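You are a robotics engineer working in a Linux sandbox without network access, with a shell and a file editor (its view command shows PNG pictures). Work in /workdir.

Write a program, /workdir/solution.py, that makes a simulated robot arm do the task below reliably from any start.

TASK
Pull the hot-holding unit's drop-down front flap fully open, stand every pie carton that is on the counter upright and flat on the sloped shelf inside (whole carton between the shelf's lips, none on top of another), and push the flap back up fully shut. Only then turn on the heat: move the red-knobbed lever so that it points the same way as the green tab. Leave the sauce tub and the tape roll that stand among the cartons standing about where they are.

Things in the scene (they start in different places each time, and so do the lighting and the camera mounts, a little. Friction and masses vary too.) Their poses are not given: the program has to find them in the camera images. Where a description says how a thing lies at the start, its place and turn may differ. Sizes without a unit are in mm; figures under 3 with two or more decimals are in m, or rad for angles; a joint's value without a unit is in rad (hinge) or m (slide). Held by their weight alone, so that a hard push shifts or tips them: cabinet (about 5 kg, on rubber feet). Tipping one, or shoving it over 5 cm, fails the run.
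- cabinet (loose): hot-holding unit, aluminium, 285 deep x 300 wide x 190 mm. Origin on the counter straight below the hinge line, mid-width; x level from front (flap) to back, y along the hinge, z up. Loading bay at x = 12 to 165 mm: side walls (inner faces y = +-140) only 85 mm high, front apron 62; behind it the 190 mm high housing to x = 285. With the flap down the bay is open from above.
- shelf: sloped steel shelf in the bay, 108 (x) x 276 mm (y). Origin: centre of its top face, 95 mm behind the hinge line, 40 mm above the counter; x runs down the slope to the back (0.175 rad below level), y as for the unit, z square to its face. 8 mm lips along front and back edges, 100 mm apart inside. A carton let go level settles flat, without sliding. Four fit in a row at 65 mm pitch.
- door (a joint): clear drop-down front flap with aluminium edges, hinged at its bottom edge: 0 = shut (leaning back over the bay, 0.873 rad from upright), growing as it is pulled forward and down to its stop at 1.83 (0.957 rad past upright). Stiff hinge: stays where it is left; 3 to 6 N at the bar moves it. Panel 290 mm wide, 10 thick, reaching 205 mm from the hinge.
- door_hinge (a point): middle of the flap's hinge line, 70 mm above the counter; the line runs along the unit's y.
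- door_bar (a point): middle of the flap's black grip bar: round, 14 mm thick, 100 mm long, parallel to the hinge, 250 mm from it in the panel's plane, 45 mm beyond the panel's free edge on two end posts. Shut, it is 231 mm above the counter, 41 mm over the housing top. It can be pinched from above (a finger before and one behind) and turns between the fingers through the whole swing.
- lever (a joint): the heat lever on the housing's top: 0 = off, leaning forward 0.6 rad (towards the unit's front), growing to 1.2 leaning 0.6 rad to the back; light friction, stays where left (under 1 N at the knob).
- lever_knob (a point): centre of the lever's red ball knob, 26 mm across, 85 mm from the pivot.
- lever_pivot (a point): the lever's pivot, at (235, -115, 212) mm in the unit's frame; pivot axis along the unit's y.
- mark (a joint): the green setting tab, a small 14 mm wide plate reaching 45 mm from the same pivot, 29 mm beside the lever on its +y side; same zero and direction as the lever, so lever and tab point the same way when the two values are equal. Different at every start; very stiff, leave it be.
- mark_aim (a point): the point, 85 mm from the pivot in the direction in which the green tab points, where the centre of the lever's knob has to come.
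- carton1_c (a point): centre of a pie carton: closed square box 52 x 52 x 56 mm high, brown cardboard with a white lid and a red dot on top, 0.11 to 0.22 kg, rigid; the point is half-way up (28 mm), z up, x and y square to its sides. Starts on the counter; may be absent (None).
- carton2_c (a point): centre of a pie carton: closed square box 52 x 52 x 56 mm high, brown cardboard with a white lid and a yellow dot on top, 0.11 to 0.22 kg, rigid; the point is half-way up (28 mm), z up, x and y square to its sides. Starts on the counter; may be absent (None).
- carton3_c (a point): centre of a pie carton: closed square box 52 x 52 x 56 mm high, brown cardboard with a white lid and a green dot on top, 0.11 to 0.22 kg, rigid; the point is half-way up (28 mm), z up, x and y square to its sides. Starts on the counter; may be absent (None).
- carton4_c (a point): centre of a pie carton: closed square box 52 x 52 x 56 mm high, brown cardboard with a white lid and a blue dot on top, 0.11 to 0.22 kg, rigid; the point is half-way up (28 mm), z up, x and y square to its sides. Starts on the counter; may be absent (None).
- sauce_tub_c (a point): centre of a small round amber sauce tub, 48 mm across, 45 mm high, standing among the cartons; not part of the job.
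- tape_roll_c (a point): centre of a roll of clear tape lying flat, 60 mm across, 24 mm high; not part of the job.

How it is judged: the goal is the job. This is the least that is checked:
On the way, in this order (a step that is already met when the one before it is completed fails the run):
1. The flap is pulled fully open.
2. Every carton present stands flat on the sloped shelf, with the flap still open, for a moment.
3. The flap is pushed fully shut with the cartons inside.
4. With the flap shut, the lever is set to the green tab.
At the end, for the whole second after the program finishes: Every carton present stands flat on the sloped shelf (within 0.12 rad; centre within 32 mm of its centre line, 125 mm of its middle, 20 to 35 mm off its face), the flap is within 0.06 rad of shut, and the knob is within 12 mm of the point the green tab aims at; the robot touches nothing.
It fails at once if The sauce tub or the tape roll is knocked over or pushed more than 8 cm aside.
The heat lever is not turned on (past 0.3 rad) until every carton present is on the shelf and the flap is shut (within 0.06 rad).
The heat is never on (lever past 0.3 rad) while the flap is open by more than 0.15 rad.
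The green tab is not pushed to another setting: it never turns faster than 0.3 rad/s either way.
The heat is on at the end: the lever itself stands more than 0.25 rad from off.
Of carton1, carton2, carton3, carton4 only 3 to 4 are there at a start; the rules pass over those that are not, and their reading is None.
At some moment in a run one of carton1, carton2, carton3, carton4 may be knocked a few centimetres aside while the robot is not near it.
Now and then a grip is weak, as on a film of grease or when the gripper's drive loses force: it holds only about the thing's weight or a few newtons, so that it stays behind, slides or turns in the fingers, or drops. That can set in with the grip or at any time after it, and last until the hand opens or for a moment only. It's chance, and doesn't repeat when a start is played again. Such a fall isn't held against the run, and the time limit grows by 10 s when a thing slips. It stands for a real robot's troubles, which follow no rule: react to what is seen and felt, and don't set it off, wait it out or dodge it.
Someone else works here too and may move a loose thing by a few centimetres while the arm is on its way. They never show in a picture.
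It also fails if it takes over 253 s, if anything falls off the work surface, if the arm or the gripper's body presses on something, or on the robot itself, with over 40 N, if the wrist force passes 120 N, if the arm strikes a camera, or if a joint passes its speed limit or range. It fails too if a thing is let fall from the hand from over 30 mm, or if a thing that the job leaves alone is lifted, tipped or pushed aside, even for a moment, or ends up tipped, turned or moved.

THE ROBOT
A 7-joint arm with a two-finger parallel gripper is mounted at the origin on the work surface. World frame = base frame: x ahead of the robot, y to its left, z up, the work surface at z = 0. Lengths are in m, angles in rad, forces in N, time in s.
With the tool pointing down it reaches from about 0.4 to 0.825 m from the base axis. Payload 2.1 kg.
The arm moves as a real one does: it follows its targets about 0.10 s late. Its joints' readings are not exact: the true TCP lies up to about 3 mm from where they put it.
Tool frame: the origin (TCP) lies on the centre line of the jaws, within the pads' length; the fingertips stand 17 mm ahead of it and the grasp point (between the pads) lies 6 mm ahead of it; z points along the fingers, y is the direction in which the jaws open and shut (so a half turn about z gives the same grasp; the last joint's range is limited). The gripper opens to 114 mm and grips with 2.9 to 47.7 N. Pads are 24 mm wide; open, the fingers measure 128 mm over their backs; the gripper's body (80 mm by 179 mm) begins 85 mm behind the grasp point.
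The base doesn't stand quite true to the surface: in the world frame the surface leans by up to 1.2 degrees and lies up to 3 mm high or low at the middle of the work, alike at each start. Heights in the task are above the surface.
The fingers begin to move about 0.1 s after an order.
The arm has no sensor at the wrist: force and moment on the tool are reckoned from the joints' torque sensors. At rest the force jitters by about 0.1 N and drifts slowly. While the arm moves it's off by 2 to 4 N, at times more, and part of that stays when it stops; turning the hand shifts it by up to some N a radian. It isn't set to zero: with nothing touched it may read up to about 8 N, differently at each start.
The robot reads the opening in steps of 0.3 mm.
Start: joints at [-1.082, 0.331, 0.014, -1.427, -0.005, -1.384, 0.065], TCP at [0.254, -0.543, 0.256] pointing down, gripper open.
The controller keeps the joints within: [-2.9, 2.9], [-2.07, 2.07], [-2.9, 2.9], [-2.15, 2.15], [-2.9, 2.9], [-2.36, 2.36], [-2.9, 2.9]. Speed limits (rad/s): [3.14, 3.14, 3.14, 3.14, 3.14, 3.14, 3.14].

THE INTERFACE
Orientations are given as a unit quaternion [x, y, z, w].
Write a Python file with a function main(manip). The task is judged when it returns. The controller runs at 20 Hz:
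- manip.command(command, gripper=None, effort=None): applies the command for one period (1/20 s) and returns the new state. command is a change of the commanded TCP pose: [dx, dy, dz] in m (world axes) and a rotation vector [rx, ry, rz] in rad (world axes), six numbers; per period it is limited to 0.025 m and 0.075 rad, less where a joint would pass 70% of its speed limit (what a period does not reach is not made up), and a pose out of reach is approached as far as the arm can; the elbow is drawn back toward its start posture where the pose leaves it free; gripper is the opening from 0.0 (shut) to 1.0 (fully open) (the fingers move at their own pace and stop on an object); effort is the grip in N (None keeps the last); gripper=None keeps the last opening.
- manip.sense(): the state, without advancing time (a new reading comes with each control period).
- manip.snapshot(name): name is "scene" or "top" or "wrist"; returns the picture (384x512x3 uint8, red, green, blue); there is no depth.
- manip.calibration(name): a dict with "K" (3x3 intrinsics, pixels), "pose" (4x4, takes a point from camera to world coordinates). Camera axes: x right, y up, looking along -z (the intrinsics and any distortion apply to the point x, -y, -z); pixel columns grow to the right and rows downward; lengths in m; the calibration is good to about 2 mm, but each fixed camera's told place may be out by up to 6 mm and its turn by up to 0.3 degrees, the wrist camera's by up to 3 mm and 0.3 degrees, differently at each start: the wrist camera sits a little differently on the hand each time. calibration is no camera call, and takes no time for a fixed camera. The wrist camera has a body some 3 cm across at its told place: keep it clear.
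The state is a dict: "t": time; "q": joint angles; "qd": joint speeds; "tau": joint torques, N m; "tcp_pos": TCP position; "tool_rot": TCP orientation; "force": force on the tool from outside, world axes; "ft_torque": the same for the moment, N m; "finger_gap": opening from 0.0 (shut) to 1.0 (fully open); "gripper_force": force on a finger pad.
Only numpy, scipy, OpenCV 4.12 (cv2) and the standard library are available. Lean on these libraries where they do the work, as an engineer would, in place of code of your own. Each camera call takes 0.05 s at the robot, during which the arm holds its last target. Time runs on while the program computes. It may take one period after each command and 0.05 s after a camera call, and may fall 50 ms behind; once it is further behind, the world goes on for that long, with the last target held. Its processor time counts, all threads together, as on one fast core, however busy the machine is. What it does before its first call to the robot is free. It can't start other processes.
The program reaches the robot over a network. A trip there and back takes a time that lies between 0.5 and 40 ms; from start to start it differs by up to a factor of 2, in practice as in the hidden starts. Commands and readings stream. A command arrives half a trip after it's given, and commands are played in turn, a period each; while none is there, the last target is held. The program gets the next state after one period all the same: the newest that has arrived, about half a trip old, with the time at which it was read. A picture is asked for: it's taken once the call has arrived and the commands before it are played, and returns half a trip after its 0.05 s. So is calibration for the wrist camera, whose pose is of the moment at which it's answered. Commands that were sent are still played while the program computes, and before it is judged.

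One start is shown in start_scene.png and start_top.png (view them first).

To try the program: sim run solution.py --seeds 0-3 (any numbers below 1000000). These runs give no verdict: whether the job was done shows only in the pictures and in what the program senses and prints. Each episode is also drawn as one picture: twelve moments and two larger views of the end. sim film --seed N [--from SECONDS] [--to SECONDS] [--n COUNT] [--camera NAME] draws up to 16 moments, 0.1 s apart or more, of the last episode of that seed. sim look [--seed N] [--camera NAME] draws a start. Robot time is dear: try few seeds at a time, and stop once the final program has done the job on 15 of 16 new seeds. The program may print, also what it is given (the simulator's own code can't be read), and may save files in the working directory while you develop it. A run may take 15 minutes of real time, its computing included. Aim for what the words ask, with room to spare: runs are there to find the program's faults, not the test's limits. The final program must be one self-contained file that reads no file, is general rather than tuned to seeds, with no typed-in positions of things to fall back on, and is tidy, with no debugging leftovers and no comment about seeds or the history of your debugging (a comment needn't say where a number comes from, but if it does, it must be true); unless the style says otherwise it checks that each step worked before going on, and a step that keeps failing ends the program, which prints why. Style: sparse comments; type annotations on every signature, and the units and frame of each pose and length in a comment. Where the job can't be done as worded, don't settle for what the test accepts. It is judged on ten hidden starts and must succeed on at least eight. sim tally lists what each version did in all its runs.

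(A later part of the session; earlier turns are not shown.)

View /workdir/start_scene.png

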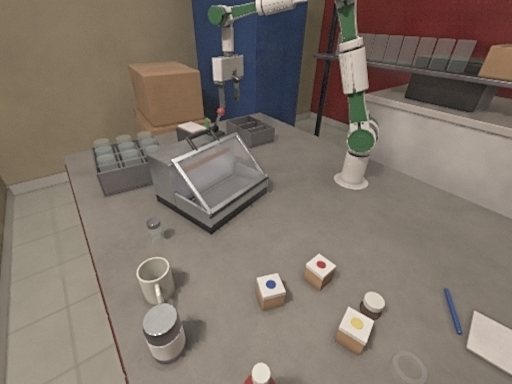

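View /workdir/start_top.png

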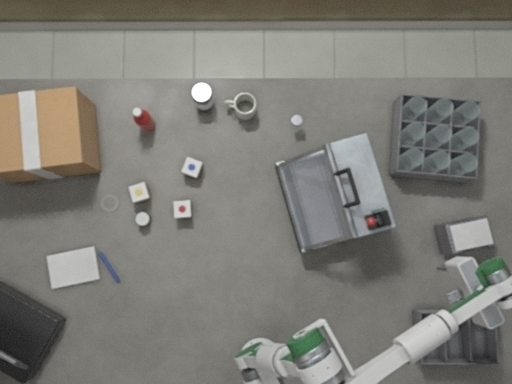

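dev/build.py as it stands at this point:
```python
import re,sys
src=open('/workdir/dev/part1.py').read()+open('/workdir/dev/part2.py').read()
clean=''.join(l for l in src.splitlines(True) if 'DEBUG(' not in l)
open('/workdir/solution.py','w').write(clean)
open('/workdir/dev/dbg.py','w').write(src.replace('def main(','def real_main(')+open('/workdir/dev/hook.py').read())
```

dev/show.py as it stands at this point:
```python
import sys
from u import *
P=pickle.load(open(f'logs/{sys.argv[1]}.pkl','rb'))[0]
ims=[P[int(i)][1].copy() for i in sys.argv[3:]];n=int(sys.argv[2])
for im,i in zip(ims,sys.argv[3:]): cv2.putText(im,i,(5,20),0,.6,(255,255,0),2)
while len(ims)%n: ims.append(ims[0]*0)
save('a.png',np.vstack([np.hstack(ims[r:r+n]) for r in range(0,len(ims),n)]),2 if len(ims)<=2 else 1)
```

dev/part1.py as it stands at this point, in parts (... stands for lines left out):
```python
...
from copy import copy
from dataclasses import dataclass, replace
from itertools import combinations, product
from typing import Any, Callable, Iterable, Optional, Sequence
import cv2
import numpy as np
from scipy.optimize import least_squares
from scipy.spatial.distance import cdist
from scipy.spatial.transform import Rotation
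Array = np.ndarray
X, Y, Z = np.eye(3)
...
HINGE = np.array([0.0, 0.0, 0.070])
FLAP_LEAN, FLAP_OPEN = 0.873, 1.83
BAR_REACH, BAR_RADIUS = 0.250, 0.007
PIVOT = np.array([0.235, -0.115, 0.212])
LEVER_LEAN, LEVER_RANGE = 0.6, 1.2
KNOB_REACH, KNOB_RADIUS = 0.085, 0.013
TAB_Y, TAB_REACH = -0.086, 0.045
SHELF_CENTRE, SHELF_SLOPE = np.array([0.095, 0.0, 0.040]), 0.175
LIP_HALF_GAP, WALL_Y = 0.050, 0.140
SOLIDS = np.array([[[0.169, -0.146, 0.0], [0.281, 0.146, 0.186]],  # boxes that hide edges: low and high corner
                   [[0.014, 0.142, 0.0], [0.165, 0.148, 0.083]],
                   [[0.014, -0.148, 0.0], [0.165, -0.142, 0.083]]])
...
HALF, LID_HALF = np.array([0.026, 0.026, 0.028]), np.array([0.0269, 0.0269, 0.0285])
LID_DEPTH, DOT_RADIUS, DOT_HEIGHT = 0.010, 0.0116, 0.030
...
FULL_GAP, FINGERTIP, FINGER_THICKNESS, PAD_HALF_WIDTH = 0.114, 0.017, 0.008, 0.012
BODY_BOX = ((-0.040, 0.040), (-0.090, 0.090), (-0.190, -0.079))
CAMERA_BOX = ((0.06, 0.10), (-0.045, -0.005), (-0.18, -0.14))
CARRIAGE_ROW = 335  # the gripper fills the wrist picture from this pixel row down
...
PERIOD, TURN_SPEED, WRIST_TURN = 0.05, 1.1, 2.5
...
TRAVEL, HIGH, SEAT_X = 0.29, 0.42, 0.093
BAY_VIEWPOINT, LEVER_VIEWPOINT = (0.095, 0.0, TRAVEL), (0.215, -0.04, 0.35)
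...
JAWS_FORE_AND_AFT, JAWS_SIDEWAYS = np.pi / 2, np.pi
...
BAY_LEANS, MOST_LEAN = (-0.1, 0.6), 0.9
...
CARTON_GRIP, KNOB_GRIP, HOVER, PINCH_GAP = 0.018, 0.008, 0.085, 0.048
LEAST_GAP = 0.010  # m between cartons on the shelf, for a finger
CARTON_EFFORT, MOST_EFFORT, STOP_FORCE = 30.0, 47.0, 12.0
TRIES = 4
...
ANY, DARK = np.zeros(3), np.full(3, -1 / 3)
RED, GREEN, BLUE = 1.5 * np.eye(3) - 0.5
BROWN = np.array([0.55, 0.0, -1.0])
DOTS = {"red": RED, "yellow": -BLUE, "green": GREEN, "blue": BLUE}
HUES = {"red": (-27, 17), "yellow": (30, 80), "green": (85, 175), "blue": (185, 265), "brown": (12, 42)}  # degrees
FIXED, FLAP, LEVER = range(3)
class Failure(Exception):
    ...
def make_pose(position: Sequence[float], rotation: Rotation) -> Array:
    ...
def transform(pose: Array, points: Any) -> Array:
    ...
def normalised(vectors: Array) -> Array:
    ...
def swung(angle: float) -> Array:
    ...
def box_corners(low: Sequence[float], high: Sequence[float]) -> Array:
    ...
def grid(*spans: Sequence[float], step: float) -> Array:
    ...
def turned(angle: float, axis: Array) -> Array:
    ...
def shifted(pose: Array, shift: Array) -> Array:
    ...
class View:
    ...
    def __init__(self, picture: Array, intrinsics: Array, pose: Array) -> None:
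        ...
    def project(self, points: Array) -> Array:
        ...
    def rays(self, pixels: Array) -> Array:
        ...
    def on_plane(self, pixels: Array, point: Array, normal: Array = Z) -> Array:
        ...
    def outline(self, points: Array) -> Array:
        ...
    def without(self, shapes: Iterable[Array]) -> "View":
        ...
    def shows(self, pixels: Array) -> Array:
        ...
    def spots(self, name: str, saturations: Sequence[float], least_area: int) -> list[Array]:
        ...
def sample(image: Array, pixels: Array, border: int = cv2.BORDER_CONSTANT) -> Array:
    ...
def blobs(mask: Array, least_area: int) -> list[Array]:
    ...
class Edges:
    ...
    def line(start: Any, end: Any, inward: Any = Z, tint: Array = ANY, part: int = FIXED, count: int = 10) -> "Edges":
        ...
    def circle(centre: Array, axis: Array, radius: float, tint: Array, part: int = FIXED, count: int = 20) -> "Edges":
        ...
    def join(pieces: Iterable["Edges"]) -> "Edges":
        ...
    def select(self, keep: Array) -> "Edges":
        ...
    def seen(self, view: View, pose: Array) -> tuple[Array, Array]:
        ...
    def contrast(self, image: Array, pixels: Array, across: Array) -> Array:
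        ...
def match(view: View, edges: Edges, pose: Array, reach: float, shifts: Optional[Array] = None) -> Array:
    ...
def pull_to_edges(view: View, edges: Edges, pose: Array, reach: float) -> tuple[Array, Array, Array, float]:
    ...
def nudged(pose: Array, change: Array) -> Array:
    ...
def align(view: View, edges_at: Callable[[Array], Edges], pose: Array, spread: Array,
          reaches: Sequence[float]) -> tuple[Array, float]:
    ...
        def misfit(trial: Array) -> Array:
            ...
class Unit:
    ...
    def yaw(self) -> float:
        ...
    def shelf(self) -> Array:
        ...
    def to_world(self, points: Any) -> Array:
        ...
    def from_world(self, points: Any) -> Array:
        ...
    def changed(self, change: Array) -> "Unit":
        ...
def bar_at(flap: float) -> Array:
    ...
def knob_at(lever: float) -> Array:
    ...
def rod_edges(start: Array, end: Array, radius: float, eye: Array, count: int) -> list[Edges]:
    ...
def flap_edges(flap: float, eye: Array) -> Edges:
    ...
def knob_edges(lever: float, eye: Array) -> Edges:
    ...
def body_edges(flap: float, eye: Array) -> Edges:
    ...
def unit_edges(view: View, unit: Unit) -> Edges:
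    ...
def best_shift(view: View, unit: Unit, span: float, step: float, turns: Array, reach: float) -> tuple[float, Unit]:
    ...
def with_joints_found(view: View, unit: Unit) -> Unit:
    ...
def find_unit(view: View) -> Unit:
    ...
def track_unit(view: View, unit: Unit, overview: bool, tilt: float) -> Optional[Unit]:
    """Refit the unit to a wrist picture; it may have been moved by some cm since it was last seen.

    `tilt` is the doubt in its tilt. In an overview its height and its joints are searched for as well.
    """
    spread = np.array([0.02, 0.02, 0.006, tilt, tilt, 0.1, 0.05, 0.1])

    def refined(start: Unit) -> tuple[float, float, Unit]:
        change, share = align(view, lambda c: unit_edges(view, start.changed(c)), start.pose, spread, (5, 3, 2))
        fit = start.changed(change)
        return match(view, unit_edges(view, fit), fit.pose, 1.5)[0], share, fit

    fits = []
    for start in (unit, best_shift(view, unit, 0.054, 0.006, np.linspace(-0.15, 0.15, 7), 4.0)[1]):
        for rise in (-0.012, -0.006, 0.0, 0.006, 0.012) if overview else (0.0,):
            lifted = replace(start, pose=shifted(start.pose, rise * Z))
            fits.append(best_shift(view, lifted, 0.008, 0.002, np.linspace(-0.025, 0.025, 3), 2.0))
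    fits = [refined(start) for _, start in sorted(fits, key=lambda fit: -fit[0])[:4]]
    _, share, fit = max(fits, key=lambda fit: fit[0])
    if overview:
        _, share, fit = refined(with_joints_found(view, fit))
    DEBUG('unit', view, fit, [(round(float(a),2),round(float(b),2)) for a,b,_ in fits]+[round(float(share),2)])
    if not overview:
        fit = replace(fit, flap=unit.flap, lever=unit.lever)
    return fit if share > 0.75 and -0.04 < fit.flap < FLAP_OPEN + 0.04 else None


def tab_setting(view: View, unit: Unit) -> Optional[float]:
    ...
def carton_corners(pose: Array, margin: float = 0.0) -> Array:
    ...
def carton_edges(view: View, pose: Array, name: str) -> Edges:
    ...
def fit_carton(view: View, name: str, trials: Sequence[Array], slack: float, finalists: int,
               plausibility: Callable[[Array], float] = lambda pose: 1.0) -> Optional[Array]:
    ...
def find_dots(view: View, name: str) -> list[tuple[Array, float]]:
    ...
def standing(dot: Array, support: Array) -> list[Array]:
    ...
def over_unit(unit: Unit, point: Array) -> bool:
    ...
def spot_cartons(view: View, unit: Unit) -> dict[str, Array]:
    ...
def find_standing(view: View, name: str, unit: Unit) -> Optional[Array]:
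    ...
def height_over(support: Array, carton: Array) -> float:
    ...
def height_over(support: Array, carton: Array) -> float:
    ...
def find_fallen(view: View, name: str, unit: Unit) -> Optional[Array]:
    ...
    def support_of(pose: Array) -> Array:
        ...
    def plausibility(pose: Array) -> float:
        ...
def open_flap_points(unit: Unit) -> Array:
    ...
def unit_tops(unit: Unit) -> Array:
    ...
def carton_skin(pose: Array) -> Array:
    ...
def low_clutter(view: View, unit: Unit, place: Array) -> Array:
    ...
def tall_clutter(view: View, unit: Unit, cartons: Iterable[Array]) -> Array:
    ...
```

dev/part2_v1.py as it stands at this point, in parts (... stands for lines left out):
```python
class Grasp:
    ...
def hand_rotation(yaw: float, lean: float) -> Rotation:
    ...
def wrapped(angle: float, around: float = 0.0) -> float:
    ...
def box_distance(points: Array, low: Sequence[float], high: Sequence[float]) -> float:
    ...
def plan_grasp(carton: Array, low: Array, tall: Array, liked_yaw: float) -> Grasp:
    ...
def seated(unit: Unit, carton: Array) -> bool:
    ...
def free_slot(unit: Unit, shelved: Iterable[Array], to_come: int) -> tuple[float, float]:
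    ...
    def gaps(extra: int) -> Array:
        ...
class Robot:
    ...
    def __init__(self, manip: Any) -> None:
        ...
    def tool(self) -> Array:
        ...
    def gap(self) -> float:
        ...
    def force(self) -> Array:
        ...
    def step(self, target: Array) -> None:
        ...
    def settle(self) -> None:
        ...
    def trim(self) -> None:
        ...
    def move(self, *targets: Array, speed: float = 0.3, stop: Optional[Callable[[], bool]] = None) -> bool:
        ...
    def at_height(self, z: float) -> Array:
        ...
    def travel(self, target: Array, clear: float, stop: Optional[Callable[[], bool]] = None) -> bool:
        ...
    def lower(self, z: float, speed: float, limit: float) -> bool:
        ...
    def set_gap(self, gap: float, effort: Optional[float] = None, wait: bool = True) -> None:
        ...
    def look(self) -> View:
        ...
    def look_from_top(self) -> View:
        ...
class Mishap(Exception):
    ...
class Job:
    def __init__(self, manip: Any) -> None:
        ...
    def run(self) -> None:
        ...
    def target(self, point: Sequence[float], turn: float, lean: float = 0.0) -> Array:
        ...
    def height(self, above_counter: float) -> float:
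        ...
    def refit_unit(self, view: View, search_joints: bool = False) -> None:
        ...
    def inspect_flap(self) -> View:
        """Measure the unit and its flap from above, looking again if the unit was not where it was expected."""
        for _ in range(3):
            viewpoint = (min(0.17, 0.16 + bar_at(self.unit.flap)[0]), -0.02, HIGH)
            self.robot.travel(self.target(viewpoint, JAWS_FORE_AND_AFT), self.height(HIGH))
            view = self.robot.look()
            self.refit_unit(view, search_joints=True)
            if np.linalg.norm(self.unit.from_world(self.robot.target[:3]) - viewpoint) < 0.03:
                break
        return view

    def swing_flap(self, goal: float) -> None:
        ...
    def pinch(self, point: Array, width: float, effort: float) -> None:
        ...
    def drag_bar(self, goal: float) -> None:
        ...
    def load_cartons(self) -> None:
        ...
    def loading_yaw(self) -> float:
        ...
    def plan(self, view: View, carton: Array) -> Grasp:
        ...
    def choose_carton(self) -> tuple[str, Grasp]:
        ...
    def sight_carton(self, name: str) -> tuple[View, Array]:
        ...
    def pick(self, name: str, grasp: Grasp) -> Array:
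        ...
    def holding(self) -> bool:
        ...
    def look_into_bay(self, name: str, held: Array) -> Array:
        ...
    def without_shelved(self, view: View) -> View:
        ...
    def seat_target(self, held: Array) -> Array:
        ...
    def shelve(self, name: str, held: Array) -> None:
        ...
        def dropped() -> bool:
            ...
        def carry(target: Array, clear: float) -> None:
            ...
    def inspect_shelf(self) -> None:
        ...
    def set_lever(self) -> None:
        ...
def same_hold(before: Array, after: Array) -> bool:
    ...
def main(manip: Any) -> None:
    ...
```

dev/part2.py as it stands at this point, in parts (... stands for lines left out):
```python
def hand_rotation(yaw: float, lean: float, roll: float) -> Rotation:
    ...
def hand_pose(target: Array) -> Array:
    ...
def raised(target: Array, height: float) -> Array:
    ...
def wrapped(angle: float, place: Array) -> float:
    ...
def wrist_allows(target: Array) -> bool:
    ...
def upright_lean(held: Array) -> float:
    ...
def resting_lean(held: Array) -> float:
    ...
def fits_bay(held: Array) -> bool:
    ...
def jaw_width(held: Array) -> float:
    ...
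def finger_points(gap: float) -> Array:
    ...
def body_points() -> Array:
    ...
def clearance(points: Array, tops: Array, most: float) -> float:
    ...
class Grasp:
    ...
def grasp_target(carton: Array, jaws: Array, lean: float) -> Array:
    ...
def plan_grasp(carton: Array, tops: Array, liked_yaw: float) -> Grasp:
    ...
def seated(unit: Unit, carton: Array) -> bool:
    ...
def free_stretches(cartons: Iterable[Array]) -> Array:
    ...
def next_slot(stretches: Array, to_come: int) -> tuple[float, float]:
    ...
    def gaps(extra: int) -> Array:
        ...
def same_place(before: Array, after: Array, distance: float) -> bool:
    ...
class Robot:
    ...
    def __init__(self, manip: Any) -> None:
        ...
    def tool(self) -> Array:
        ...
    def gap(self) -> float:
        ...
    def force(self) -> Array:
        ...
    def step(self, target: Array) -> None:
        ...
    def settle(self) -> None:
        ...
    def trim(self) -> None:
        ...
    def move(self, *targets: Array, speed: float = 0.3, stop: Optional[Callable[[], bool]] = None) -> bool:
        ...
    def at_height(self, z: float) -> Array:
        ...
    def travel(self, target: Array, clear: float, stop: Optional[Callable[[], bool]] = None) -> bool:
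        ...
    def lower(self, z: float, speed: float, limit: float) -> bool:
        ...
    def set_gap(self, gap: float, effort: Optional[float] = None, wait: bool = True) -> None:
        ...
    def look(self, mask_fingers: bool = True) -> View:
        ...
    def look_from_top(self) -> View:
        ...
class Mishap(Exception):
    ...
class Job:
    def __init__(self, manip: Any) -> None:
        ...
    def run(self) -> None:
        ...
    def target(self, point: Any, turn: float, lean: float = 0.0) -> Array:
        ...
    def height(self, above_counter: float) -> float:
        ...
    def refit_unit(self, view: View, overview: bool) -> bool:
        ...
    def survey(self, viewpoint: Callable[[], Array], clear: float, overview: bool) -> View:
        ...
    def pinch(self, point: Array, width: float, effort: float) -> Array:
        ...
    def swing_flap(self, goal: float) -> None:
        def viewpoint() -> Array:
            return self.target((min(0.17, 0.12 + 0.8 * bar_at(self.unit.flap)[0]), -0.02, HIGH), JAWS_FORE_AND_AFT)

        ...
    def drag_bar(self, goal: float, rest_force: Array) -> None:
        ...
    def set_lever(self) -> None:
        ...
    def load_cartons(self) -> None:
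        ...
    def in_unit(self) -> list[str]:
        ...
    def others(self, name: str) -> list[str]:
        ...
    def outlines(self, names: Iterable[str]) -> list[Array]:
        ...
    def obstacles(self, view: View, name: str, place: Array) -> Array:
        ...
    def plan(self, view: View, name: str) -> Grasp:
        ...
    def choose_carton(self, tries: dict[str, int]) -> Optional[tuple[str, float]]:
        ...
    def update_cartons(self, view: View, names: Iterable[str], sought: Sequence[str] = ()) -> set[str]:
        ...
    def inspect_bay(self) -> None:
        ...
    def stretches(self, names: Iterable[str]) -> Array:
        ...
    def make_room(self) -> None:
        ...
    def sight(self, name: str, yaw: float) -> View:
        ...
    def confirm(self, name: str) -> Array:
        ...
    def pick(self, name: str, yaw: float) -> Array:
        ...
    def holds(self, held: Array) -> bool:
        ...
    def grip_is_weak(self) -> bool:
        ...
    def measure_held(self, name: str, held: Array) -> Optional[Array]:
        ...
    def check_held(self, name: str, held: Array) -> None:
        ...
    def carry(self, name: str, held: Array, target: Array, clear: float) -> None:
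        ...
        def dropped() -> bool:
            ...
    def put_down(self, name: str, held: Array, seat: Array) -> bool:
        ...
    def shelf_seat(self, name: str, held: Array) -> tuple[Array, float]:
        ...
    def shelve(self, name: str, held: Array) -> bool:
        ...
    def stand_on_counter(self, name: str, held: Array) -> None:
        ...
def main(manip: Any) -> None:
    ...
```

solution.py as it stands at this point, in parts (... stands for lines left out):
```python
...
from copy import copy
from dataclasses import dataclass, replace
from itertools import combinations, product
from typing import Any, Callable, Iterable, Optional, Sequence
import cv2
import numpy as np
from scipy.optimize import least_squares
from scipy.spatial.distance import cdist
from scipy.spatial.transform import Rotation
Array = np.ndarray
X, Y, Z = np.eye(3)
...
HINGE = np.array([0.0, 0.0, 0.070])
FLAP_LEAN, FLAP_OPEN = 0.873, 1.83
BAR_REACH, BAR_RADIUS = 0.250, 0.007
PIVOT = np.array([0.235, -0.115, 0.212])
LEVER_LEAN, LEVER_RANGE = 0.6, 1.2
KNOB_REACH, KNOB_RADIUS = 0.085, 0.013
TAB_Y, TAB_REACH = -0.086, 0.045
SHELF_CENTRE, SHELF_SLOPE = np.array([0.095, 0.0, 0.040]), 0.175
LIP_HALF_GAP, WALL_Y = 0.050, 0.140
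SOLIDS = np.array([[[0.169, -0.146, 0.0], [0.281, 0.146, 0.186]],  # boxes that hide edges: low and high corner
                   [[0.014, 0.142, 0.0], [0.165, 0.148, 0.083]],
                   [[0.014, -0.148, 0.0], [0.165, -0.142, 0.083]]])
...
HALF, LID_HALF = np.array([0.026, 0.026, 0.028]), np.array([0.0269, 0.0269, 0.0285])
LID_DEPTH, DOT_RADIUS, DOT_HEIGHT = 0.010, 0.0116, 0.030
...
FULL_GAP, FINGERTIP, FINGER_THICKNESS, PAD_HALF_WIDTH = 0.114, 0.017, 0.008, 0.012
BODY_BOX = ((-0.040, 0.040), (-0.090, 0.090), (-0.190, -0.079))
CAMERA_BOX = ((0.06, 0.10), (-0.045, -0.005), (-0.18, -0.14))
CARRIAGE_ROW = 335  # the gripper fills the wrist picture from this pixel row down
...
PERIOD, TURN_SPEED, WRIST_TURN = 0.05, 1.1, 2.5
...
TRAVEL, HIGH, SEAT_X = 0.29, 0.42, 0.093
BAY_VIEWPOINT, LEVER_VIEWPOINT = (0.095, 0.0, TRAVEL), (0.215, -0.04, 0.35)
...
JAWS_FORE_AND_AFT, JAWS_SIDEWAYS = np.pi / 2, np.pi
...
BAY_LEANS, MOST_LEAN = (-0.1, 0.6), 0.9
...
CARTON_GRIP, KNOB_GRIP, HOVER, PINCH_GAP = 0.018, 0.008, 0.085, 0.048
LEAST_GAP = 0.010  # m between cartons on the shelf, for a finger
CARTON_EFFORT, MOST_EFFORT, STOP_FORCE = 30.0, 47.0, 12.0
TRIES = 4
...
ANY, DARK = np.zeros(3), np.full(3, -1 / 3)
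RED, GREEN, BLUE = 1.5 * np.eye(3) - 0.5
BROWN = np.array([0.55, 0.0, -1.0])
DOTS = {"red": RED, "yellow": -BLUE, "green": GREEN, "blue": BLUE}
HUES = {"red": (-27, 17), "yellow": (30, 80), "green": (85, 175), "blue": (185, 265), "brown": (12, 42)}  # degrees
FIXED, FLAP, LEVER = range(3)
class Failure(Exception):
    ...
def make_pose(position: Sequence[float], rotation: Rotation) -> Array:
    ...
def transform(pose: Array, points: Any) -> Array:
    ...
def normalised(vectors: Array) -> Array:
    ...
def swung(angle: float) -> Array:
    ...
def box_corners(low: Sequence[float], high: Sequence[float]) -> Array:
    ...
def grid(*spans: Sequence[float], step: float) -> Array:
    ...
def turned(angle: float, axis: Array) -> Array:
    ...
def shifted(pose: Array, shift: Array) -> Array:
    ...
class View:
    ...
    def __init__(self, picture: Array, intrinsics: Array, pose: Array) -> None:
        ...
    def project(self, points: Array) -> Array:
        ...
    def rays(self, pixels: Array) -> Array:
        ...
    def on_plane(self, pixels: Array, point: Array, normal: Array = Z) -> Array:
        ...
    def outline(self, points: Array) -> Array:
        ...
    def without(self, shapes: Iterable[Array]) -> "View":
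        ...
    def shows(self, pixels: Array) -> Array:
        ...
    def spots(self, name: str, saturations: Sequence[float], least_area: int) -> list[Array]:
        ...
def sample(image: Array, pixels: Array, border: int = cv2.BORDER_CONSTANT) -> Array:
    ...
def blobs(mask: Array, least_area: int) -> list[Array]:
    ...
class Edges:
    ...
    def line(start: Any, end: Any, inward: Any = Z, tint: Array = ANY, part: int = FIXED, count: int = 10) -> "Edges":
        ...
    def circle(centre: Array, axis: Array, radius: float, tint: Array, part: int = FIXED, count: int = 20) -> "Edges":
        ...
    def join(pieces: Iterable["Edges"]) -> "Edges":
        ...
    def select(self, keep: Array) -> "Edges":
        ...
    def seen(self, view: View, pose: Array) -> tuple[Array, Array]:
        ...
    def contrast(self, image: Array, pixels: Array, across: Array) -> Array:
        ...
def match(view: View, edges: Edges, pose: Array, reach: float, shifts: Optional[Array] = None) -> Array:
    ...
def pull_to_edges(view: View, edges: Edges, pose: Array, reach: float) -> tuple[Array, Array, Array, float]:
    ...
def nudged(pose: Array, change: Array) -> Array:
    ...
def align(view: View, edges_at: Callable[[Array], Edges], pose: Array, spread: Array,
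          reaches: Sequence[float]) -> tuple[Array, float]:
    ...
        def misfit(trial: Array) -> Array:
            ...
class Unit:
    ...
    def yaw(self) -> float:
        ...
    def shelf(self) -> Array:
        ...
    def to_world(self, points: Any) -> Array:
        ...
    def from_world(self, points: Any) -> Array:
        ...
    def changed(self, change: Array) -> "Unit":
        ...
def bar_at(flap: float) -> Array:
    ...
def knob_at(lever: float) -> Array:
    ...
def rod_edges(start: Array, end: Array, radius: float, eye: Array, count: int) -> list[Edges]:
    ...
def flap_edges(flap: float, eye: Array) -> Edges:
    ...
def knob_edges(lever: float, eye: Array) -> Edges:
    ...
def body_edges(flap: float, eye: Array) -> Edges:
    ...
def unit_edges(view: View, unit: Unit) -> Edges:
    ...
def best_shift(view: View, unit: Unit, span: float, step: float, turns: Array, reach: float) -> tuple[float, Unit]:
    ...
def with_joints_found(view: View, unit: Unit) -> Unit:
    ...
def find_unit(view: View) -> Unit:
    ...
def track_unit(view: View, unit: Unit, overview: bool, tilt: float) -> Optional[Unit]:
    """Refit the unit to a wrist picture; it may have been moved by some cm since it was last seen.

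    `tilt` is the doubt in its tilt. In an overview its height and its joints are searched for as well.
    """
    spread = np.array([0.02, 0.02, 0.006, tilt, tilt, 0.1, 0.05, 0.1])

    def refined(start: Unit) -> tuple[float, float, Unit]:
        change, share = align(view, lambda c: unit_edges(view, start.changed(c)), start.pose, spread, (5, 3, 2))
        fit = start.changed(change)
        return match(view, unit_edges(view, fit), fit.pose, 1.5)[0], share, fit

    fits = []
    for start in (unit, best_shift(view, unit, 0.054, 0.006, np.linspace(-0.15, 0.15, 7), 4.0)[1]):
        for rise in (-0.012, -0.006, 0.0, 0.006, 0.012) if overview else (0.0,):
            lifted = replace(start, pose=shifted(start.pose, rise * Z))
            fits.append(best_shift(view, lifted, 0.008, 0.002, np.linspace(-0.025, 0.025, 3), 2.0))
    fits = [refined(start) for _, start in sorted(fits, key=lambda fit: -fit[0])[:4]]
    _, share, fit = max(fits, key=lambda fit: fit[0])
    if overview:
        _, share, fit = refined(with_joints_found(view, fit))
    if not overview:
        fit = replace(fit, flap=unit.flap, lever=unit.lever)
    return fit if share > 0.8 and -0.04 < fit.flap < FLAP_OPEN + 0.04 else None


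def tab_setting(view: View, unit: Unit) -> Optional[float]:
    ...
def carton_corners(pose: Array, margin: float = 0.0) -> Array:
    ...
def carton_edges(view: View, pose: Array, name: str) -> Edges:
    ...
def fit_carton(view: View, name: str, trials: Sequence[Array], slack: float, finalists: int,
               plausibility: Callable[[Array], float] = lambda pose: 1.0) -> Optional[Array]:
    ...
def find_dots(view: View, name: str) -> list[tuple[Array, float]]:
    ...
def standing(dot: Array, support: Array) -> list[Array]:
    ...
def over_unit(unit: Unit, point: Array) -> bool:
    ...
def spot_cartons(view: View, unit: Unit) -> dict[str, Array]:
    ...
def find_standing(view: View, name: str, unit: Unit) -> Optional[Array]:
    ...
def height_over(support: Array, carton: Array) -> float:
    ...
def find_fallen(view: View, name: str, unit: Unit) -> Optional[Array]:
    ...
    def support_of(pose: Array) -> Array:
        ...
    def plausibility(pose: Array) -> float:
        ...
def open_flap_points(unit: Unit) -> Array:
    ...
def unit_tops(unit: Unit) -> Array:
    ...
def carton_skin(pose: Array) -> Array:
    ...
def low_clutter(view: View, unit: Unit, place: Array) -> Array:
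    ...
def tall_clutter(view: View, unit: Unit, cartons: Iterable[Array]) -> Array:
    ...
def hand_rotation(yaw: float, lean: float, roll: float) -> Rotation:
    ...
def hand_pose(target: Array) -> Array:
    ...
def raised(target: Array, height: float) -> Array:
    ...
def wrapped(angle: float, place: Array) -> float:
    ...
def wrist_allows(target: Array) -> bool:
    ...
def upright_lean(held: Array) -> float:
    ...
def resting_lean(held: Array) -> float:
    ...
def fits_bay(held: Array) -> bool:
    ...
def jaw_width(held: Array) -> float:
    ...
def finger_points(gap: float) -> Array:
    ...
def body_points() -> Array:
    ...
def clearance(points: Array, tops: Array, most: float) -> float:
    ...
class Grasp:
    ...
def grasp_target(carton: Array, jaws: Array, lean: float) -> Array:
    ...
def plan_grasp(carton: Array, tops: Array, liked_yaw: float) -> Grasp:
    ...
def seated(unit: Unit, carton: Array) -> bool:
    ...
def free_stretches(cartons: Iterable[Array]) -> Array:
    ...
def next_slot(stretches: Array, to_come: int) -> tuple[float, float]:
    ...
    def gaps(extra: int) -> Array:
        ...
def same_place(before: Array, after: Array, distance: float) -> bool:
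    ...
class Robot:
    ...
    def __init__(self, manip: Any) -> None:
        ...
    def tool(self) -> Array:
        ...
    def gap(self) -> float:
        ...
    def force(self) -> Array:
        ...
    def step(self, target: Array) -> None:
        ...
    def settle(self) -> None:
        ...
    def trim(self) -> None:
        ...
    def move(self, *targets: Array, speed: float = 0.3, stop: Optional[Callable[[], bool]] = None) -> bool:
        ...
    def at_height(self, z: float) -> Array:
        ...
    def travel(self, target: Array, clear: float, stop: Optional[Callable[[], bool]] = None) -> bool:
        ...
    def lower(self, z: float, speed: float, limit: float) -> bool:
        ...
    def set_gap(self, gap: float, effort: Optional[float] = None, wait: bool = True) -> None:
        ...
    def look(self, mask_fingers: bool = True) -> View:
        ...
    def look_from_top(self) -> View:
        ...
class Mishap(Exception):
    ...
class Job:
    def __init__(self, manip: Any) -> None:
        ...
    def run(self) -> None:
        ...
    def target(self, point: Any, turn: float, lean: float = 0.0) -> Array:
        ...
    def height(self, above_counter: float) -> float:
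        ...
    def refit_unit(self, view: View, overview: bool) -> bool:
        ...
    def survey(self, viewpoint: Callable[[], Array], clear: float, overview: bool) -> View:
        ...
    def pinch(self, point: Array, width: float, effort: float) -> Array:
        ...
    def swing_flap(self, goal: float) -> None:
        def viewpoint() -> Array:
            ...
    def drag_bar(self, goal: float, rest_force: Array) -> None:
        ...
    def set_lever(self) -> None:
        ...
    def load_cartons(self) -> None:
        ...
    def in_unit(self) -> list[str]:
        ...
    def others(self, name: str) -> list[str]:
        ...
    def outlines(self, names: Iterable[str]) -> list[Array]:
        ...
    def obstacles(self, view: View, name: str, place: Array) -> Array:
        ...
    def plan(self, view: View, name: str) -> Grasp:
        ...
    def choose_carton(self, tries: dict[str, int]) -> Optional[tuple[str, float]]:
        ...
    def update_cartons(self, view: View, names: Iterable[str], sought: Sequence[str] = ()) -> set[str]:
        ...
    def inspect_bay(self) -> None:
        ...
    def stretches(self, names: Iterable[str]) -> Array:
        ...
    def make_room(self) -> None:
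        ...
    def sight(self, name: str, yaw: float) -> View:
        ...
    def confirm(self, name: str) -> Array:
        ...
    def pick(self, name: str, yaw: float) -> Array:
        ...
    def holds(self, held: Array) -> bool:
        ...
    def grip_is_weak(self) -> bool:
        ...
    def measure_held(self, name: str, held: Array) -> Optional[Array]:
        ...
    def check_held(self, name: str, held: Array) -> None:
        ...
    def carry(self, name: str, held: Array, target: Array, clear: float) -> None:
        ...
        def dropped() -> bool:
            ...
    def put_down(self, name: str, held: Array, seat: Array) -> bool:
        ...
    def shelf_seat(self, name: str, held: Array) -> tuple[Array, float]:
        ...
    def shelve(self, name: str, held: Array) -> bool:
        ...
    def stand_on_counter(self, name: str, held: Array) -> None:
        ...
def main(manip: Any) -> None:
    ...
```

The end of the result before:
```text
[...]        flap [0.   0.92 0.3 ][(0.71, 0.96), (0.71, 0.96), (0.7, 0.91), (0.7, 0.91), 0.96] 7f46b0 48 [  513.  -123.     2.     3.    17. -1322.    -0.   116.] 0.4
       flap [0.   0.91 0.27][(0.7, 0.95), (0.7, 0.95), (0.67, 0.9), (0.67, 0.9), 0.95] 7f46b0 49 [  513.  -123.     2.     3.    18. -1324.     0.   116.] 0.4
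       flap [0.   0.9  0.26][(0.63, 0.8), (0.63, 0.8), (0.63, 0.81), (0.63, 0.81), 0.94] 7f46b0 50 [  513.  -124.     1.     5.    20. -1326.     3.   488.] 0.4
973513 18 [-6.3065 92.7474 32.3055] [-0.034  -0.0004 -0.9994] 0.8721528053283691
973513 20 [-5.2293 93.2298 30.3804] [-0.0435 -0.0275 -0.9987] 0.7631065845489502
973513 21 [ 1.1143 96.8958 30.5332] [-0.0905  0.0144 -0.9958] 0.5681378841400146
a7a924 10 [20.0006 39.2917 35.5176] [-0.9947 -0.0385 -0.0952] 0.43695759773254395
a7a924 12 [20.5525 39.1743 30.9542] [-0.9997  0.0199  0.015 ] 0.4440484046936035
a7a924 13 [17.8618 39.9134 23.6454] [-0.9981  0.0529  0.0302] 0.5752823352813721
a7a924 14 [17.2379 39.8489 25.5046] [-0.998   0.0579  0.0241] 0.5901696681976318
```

```bash
cd /workdir/dev; python3 - <<'E'
s=open('part1.py').read()
s=s.replace("share > 0.75 and -0.04","share > 0.8 and -0.04")
open('part1.py','w').write(s)
s=open('part2.py').read()
s=s.replace("min(0.17, 0.16 + bar_at(self.unit.flap)[0])","min(0.17, 0.12 + 0.8 * bar_at(self.unit.flap)[0])")
open('part2.py','w').write(s)
E
python3 build.py; cd ..; cat > dev/inj.sh <<'E'
# usage: inj.sh seed:drops ...
i=0; rm -f dev/o_*.txt
for a in "$@"; do i=$((i+1)); s=${a%%=*}; sed "s/^DROPS={}/DROPS=${a#*=}/" dev/dbg.py > dev/inj_$i.py; sim run dev/inj_$i.py --seeds $s > dev/o_$i.txt & done; wait; cat dev/o_*.txt | grep -v -e 'flap at' -e '^1 run' -e 'lever at'
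E
bash dev/inj.sh "10={2:(-0.17,0.2)}" "1={2:(-0.09,0.2)}" "11={2:(-0.03,0.2)}" "8={1:(-0.27,0.25)}"
```

```text
seed 10: ran (238.97 s, 8.32 s of it while the program computed)
  peaks (forces smoothed over 0.04 s; joint_speed as a share of its limit): {'wrist_N': 25.99, 'joint_speed': 0.7}; upsets: ['carton2 knocked at 15.1 s']
  printed:
      39.8 on the shelf: red
      53.3 INJECT drop at [-0.159  0.071  0.298]
      54.8 the green carton fell from the hand
      56.4 on the shelf: red
      66.1 a finger met something on the way down
      70.0 on the shelf: nothing
      78.9 a finger met something on the way down
      83.3 on the shelf: nothing
     147.7 on the shelf: yellow
     167.4 on the shelf: blue, yellow
     187.8 on the shelf: blue, red, yellow
     209.3 on the shelf: blue, green, red, yellow
     237.2 done
    tag 199f29
seed 10 drawn, picture: /workdir/pics/film_19_10.png
seed 1: ran (184.67 s, 6.0 s of it while the program computed)
  peaks (forces smoothed over 0.04 s; joint_speed as a share of its limit): {'wrist_N': 20.8, 'joint_speed': 0.71}; upsets: ['carton2 knocked at 37.2 s']
  printed:
      38.7 on the shelf: red
      50.4 INJECT drop at [-0.087  0.115  0.297]
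      51.8 the blue carton fell from the hand
      53.2 on the shelf: red
      83.0 the blue carton is not where the grasp was planned
     127.8 on the shelf: blue, red
     155.3 on the shelf: blue, red, yellow
     182.9 done
    tag 973513
seed 1 drawn, picture: /workdir/pics/film_17_1.png
seed 11: ran (104.11 s, 4.12 s of it while the program computed)
  peaks (forces smoothed over 0.04 s; joint_speed as a share of its limit): {'wrist_N': 20.42, 'joint_speed': 0.4}; upsets: ['carton4 knocked at 21.6 s']
  printed:
      38.8 on the shelf: green
      50.5 INJECT drop at [-0.018  0.016  0.294]
      52.3 the red carton fell from the hand
      53.4 on the shelf: green, red
      73.7 on the shelf: blue, green, red
     102.4 done
    tag 2871f3
seed 11 drawn, picture: /workdir/pics/film_20_11.png
seed 8: ran (74.64 s, 5.32 s of it while the program computed)
  peaks (forces smoothed over 0.04 s; joint_speed as a share of its limit): {'wrist_N': 22.81, 'joint_speed': 0.43}; upsets: ['carton4 knocked at 14.5 s', 'carton1 was moved 16 mm at 21.7 s']
  printed:
      23.0 the red carton is not where the grasp was planned
      32.1 INJECT drop at [-0.258  0.046  0.3  ]
      33.5 the yellow carton fell from the hand
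      35.8 on the shelf: nothing
      45.5 the yellow carton did not come up firmly in the hand
      48.3 on the shelf: nothing
      54.5 the yellow carton is not where the grasp was planned
      57.2 on the shelf: nothing
      72.0 the yellow carton's way down is blocked
      73.3 stopped: the yellow carton cannot be set down
    tag 5b751d
seed 8 drawn, picture: /workdir/pics/film_18_8.png
```

```bash
cd /workdir/dev; for t in 5b751d 199f29 973513; do echo == $t; awk '/INJECT/{f=1} f' logs/$t.txt | grep -v -e ' spot ' -e ' carton [a-z]* \[' -e drag -e joint -e ' unit ' | head -48| sed 's/np.float64//g; s/array//g' | cut -c1-140; done; python3 show.py 5b751d 4 $(seq 11 26)
```

View /workdir/dev/a.png

```text
== 5b751d
  32.1 >>> INJECT drop at [-0.258  0.046  0.3  ]
  33.5 >>> the yellow carton fell from the hand
  35.8 #11 shelf yellow [29.166 38.162 22.702] [ 0.065 -0.043 -0.997] -0.998
  35.8 >>> on the shelf: nothing
  37.7 #13 grasp yellow Grasp(target=([ 0.573, -0.218,  0.089,  1.993,  0.6  ,  0.   ]), gap=(0.078), merit=(-1.000129266657203))
  44.0 #16 held (([ 3.513, -4.409, 10.372]), ([ 0.748, -0.024,  0.663])) 0.052 29.900
  45.5 >>> the yellow carton did not come up firmly in the hand
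  48.3 #17 shelf yellow [19.455 32.992 46.084] [ 0.597  0.032 -0.801] -0.998
  48.3 >>> on the shelf: nothing
  50.0 #19 grasp yellow Grasp(target=([ 0.576, -0.222,  0.093,  2.005,  0.4  ,  0.   ]), gap=(0.078), merit=(-1.9998787571838101))
  54.5 >>> the yellow carton is not where the grasp was planned
  57.2 #22 shelf yellow [31.089 39.677 19.66 ] [ 0.044 -0.035 -0.998] 0.018
  57.2 >>> on the shelf: nothing
  58.4 #24 grasp yellow Grasp(target=([ 0.574, -0.219,  0.089,  1.987,  0.6  ,  0.   ]), gap=(0.078), merit=(-1.0001107041326274))
  65.6 #27 held (([-8.961,  1.392, 19.222]), ([-0.676, -0.005, -0.737])) 0.052 29.802
  65.6 #27 down [ 0.438  0.217  0.034 -0.     0.742  0.   ] 0.026
  72.0 >>> the yellow carton's way down is blocked
  73.3 >>> stopped: the yellow carton cannot be set down
== 199f29
  53.3 >>> INJECT drop at [-0.159  0.071  0.298]
  54.8 >>> the green carton fell from the hand
  56.4 #16 shelf red [   3.157 -102.816   29.307] [ 0.006 -0.011  1.   ] -0.079
  56.4 #16 shelf green [ 25.852 -38.937  37.079] [-0.563  0.825 -0.044] -0.045
  56.4 >>> on the shelf: red
  58.6 #18 grasp green Grasp(target=([ 0.502, -0.276,  0.102, -0.711, -0.6  ,  0.   ]), gap=(0.064), merit=(-1.8791484293163183))
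  66.1 >>> a finger met something on the way down
  70.0 #20 shelf red [ 24.189 -87.623  34.101] [-0.1    0.014  0.995] -0.481
  70.0 #20 shelf green [ 25.856 -24.821  36.405] [-0.811  0.579 -0.082] -0.062
  70.0 >>> on the shelf: nothing
  72.3 #22 grasp red Grasp(target=([ 0.449, -0.291,  0.088, -0.221, -0.8  ,  0.   ]), gap=(0.06), merit=(-0.7848255396430285))
  76.5 #22 trim [-0.223 -0.014 -2.364] [-0.     0.001  0.   ]
  78.9 >>> a finger met something on the way down
  82.7 #23 trim [-7.437  8.33  -4.298] [ 0.011 -0.002  0.002]
  83.3 #24 shelf red [ 24.845 -87.867  32.966] [-0.104  0.017  0.994] -0.480
  83.3 #24 shelf green [ 23.02  -25.175  41.855] [-0.801  0.59  -0.101] -0.053
  83.3 >>> on the shelf: nothing
  85.0 #26 grasp red Grasp(target=([ 0.45 , -0.299,  0.089, -0.208, -0.8  ,  0.   ]), gap=(0.06), merit=(-0.799751119946771))
  92.4 #29 held (([-4.981, -0.143, 21.059]), ([ 0.712, -0.007, -0.702])) 0.052 29.953
  92.4 #29 down [ 0.473  0.233  0.041 -0.    -0.792  0.   ] 0.030
  96.9 #29 trim [-3.701  4.292 -2.234] [-0.006 -0.006 -0.002]
 101.4 #29 seat True [9.592 8.935 2.725]
 106.6 #30 trim [ -8.015 -24.223  -2.566] [-0.02   0.028  0.046]
 107.8 #31 grasp green Grasp(target=([ 0.531, -0.273,  0.094, -1.898, -0.8  ,  0.   ]), gap=(0.065), merit=(-0.4999876621310141))
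 116.5 #34 held (([-0.765,  0.277, 22.343]), ([-0.674,  0.005, -0.739])) 0.052 29.919
 116.5 #34 down [ 0.572  0.289  0.037 -1.571  0.74   0.   ] 0.002
 123.5 #34 seat True [ 0.263 -0.209  3.418]
 130.1 #36 grasp yellow Grasp(target=([0.518, 0.347, 0.038, 1.564, 0.   , 0.   ]), gap=(0.078), merit=(0.9884846286942959))
 135.7 #39 held (([ 0.674,  0.224, 17.193]), ([ 0.029, -0.017, -0.999])) 0.052 29.994
 135.7 #39 slot -0.100 0.014
 140.4 #40 held (([ 0.616, -0.346, 17.589]), ([ 0.029, -0.005, -1.   ])) 0.052 29.994
 140.4 #41 slot -0.100 0.014
 144.0 #41 seat True [ 0.266 -0.353 -2.015]
 147.7 #42 shelf yellow [  0.621 -98.329  30.617] [0.002 0.    1.   ] 0.001
 147.7 >>> on the shelf: yellow
 150.7 #44 grasp blue Grasp(target=([0.64 , 0.224, 0.04 , 0.167, 0.   , 0.   ]), gap=(0.078), merit=(0.7776968210186974))
 155.9 #47 held (([-0.382, -0.342, 17.595]), ([ 0.017, -0.012, -1.   ])) 0.052 29.895
 155.9 #47 slot -0.032 0.014
 159.9 #48 held (([-0.359,  0.29 , 17.776]), ([ 0.024, -0.023, -0.999])) 0.052 29.895
 159.9 #49 slot -0.032 0.014
 163.7 #49 seat True [ 0.178 -0.368 -1.357]
 167.4 #50 shelf yellow [  1.017 -98.704  29.315] [0.002 0.003 1.   ] 0.003
 167.4 #50 shelf blue [ -1.377 -32.322  29.158] [-0.022 -0.002  1.   ] 0.011
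 167.4 >>> on the shelf: blue, yellow
 170.8 #52 grasp red Grasp(target=([0.494, 0.239, 0.038, 1.574, 0.   , 0.   ]), gap=(0.078), merit=(0.9889322737345172))
 176.7 #55 held (([ 0.506,  0.372, 17.379]), ([ 0.026, -0.018, -1.   ])) 0.052 29.999
 176.7 #55 slot 0.034 0.014
 181.2 #56 held (([ 0.142, -0.276, 18.112]), ([ 0.03 , -0.004, -1.   ])) 0.052 29.999
== 973513
  50.4 >>> INJECT drop at [-0.087  0.115  0.297]
  51.8 >>> the blue carton fell from the hand
  53.2 #16 shelf red [  0.224 -82.346  30.999] [ 0.036 -0.015  0.999] -0.003
  53.2 #16 shelf blue [-4.45  92.067 31.182] [-0.04  -0.01  -0.999] 0.175
  53.2 >>> on the shelf: red
  55.8 #18 grasp blue Grasp(target=([ 0.604, -0.129,  0.091,  1.842,  0.6  ,  0.   ]), gap=(0.06), merit=(-1.6077217435295257))
  61.9 #21 held (([ 1.684, -0.28 , 16.194]), ([ 0.757, -0.033,  0.653])) 0.052 29.612
  61.9 #21 down [ 0.371  0.27   0.035  0.524 -0.712  0.   ] 0.027
  66.3 #21 trim [ -15.559   14.445 -153.535] [ 0.054 -0.094 -0.058]
  72.5 #21 seat False [56.873 38.208 36.442]
  77.6 #22 trim [-56.977 -38.38  -43.582] [ 0.07   0.032 -0.   ]
  79.1 #23 grasp blue Grasp(target=([0.446, 0.319, 0.053, 0.615, 0.8  , 0.   ]), gap=(0.078), merit=(-0.05680156439607769))
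  83.0 >>> the blue carton is not where the grasp was planned
  86.7 #26 grasp blue Grasp(target=([0.447, 0.319, 0.045, 0.615, 0.8  , 0.   ]), gap=(0.078), merit=(-0.05679531684939687))
  94.6 #29 held (([-0.149,  0.501, 20.432]), ([ 0.695, -0.005, -0.719])) 0.052 29.919
  94.6 #29 down [ 0.369  0.269  0.038  0.524 -0.769  0.   ] 0.027
  99.0 #29 trim [ -12.202   -8.382 -149.321] [ 0.081 -0.125 -0.01 ]
 105.2 #29 seat False [59.6   49.207 45.658]
 110.3 #30 trim [-59.528 -49.189 -53.04 ] [ 0.083  0.051 -0.002]
 111.9 #31 grasp blue Grasp(target=([0.42 , 0.318, 0.043, 2.565, 0.   , 0.   ]), gap=(0.078), merit=(0.9787848197776444))
 117.2 #34 held (([-0.27 , -0.734, 16.901]), ([ 0.029,  0.023, -0.999])) 0.052 29.926
 117.2 #34 slot 0.001 0.031
 121.3 #35 held (([-0.479,  0.552, 17.266]), ([ 0.032,  0.005, -0.999])) 0.052 29.926
 121.3 #36 slot -0.000 0.031
 124.9 #36 seat True [ 0.154  0.102 -2.785]
 127.8 #37 shelf red [  0.206 -82.551  30.365] [ 0.037 -0.017  0.999] 0.006
 127.8 #37 shelf blue [-1.171 -0.424 30.678] [ 0.023 -0.012  1.   ] 0.002
 127.8 >>> on the shelf: blue, red
 132.0 #39 grasp yellow Grasp(target=([ 0.639,  0.324,  0.042, -1.259,  0.45 ,  0.   ]), gap=(0.078), merit=(-0.28129046707040184))
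 141.2 #42 held (([-0.369,  0.579, 19.733]), ([-0.421,  0.005, -0.907])) 0.052 29.997
 141.2 #42 slot 0.083 0.031
 146.9 #43 held (([-1.688,  0.534, 21.315]), ([-0.409, -0.006, -0.912])) 0.052 29.998
 146.9 #44 slot 0.083 0.031
 151.3 #44 seat True [ 1.892 -0.274  0.24 ]
 155.3 #45 shelf red [ -0.073 -82.707  31.221] [ 0.045 -0.     0.999] -0.002
 155.3 #45 shelf yellow [-9.911 81.485 30.4  ] [ 0.025 -0.002  1.   ] 0.062
 155.3 #45 shelf blue [-1.028 -0.565 29.834] [0.031 0.003 1.   ] 0.007
 155.3 >>> on the shelf: blue, red, yellow
 158.9 >>> flap at 1.827 rad
 172.7 >>> flap at 0.000 rad
 174.5 #49 tab 0.901 0.422 0.160
 174.5 >>> lever at 0.128 rad, tab at 0.901 rad
 182.9 #50 tab 0.886 0.422 0.162
 182.9 >>> lever at 0.897 rad, tab at 0.886 rad
 182.9 >>> done
```

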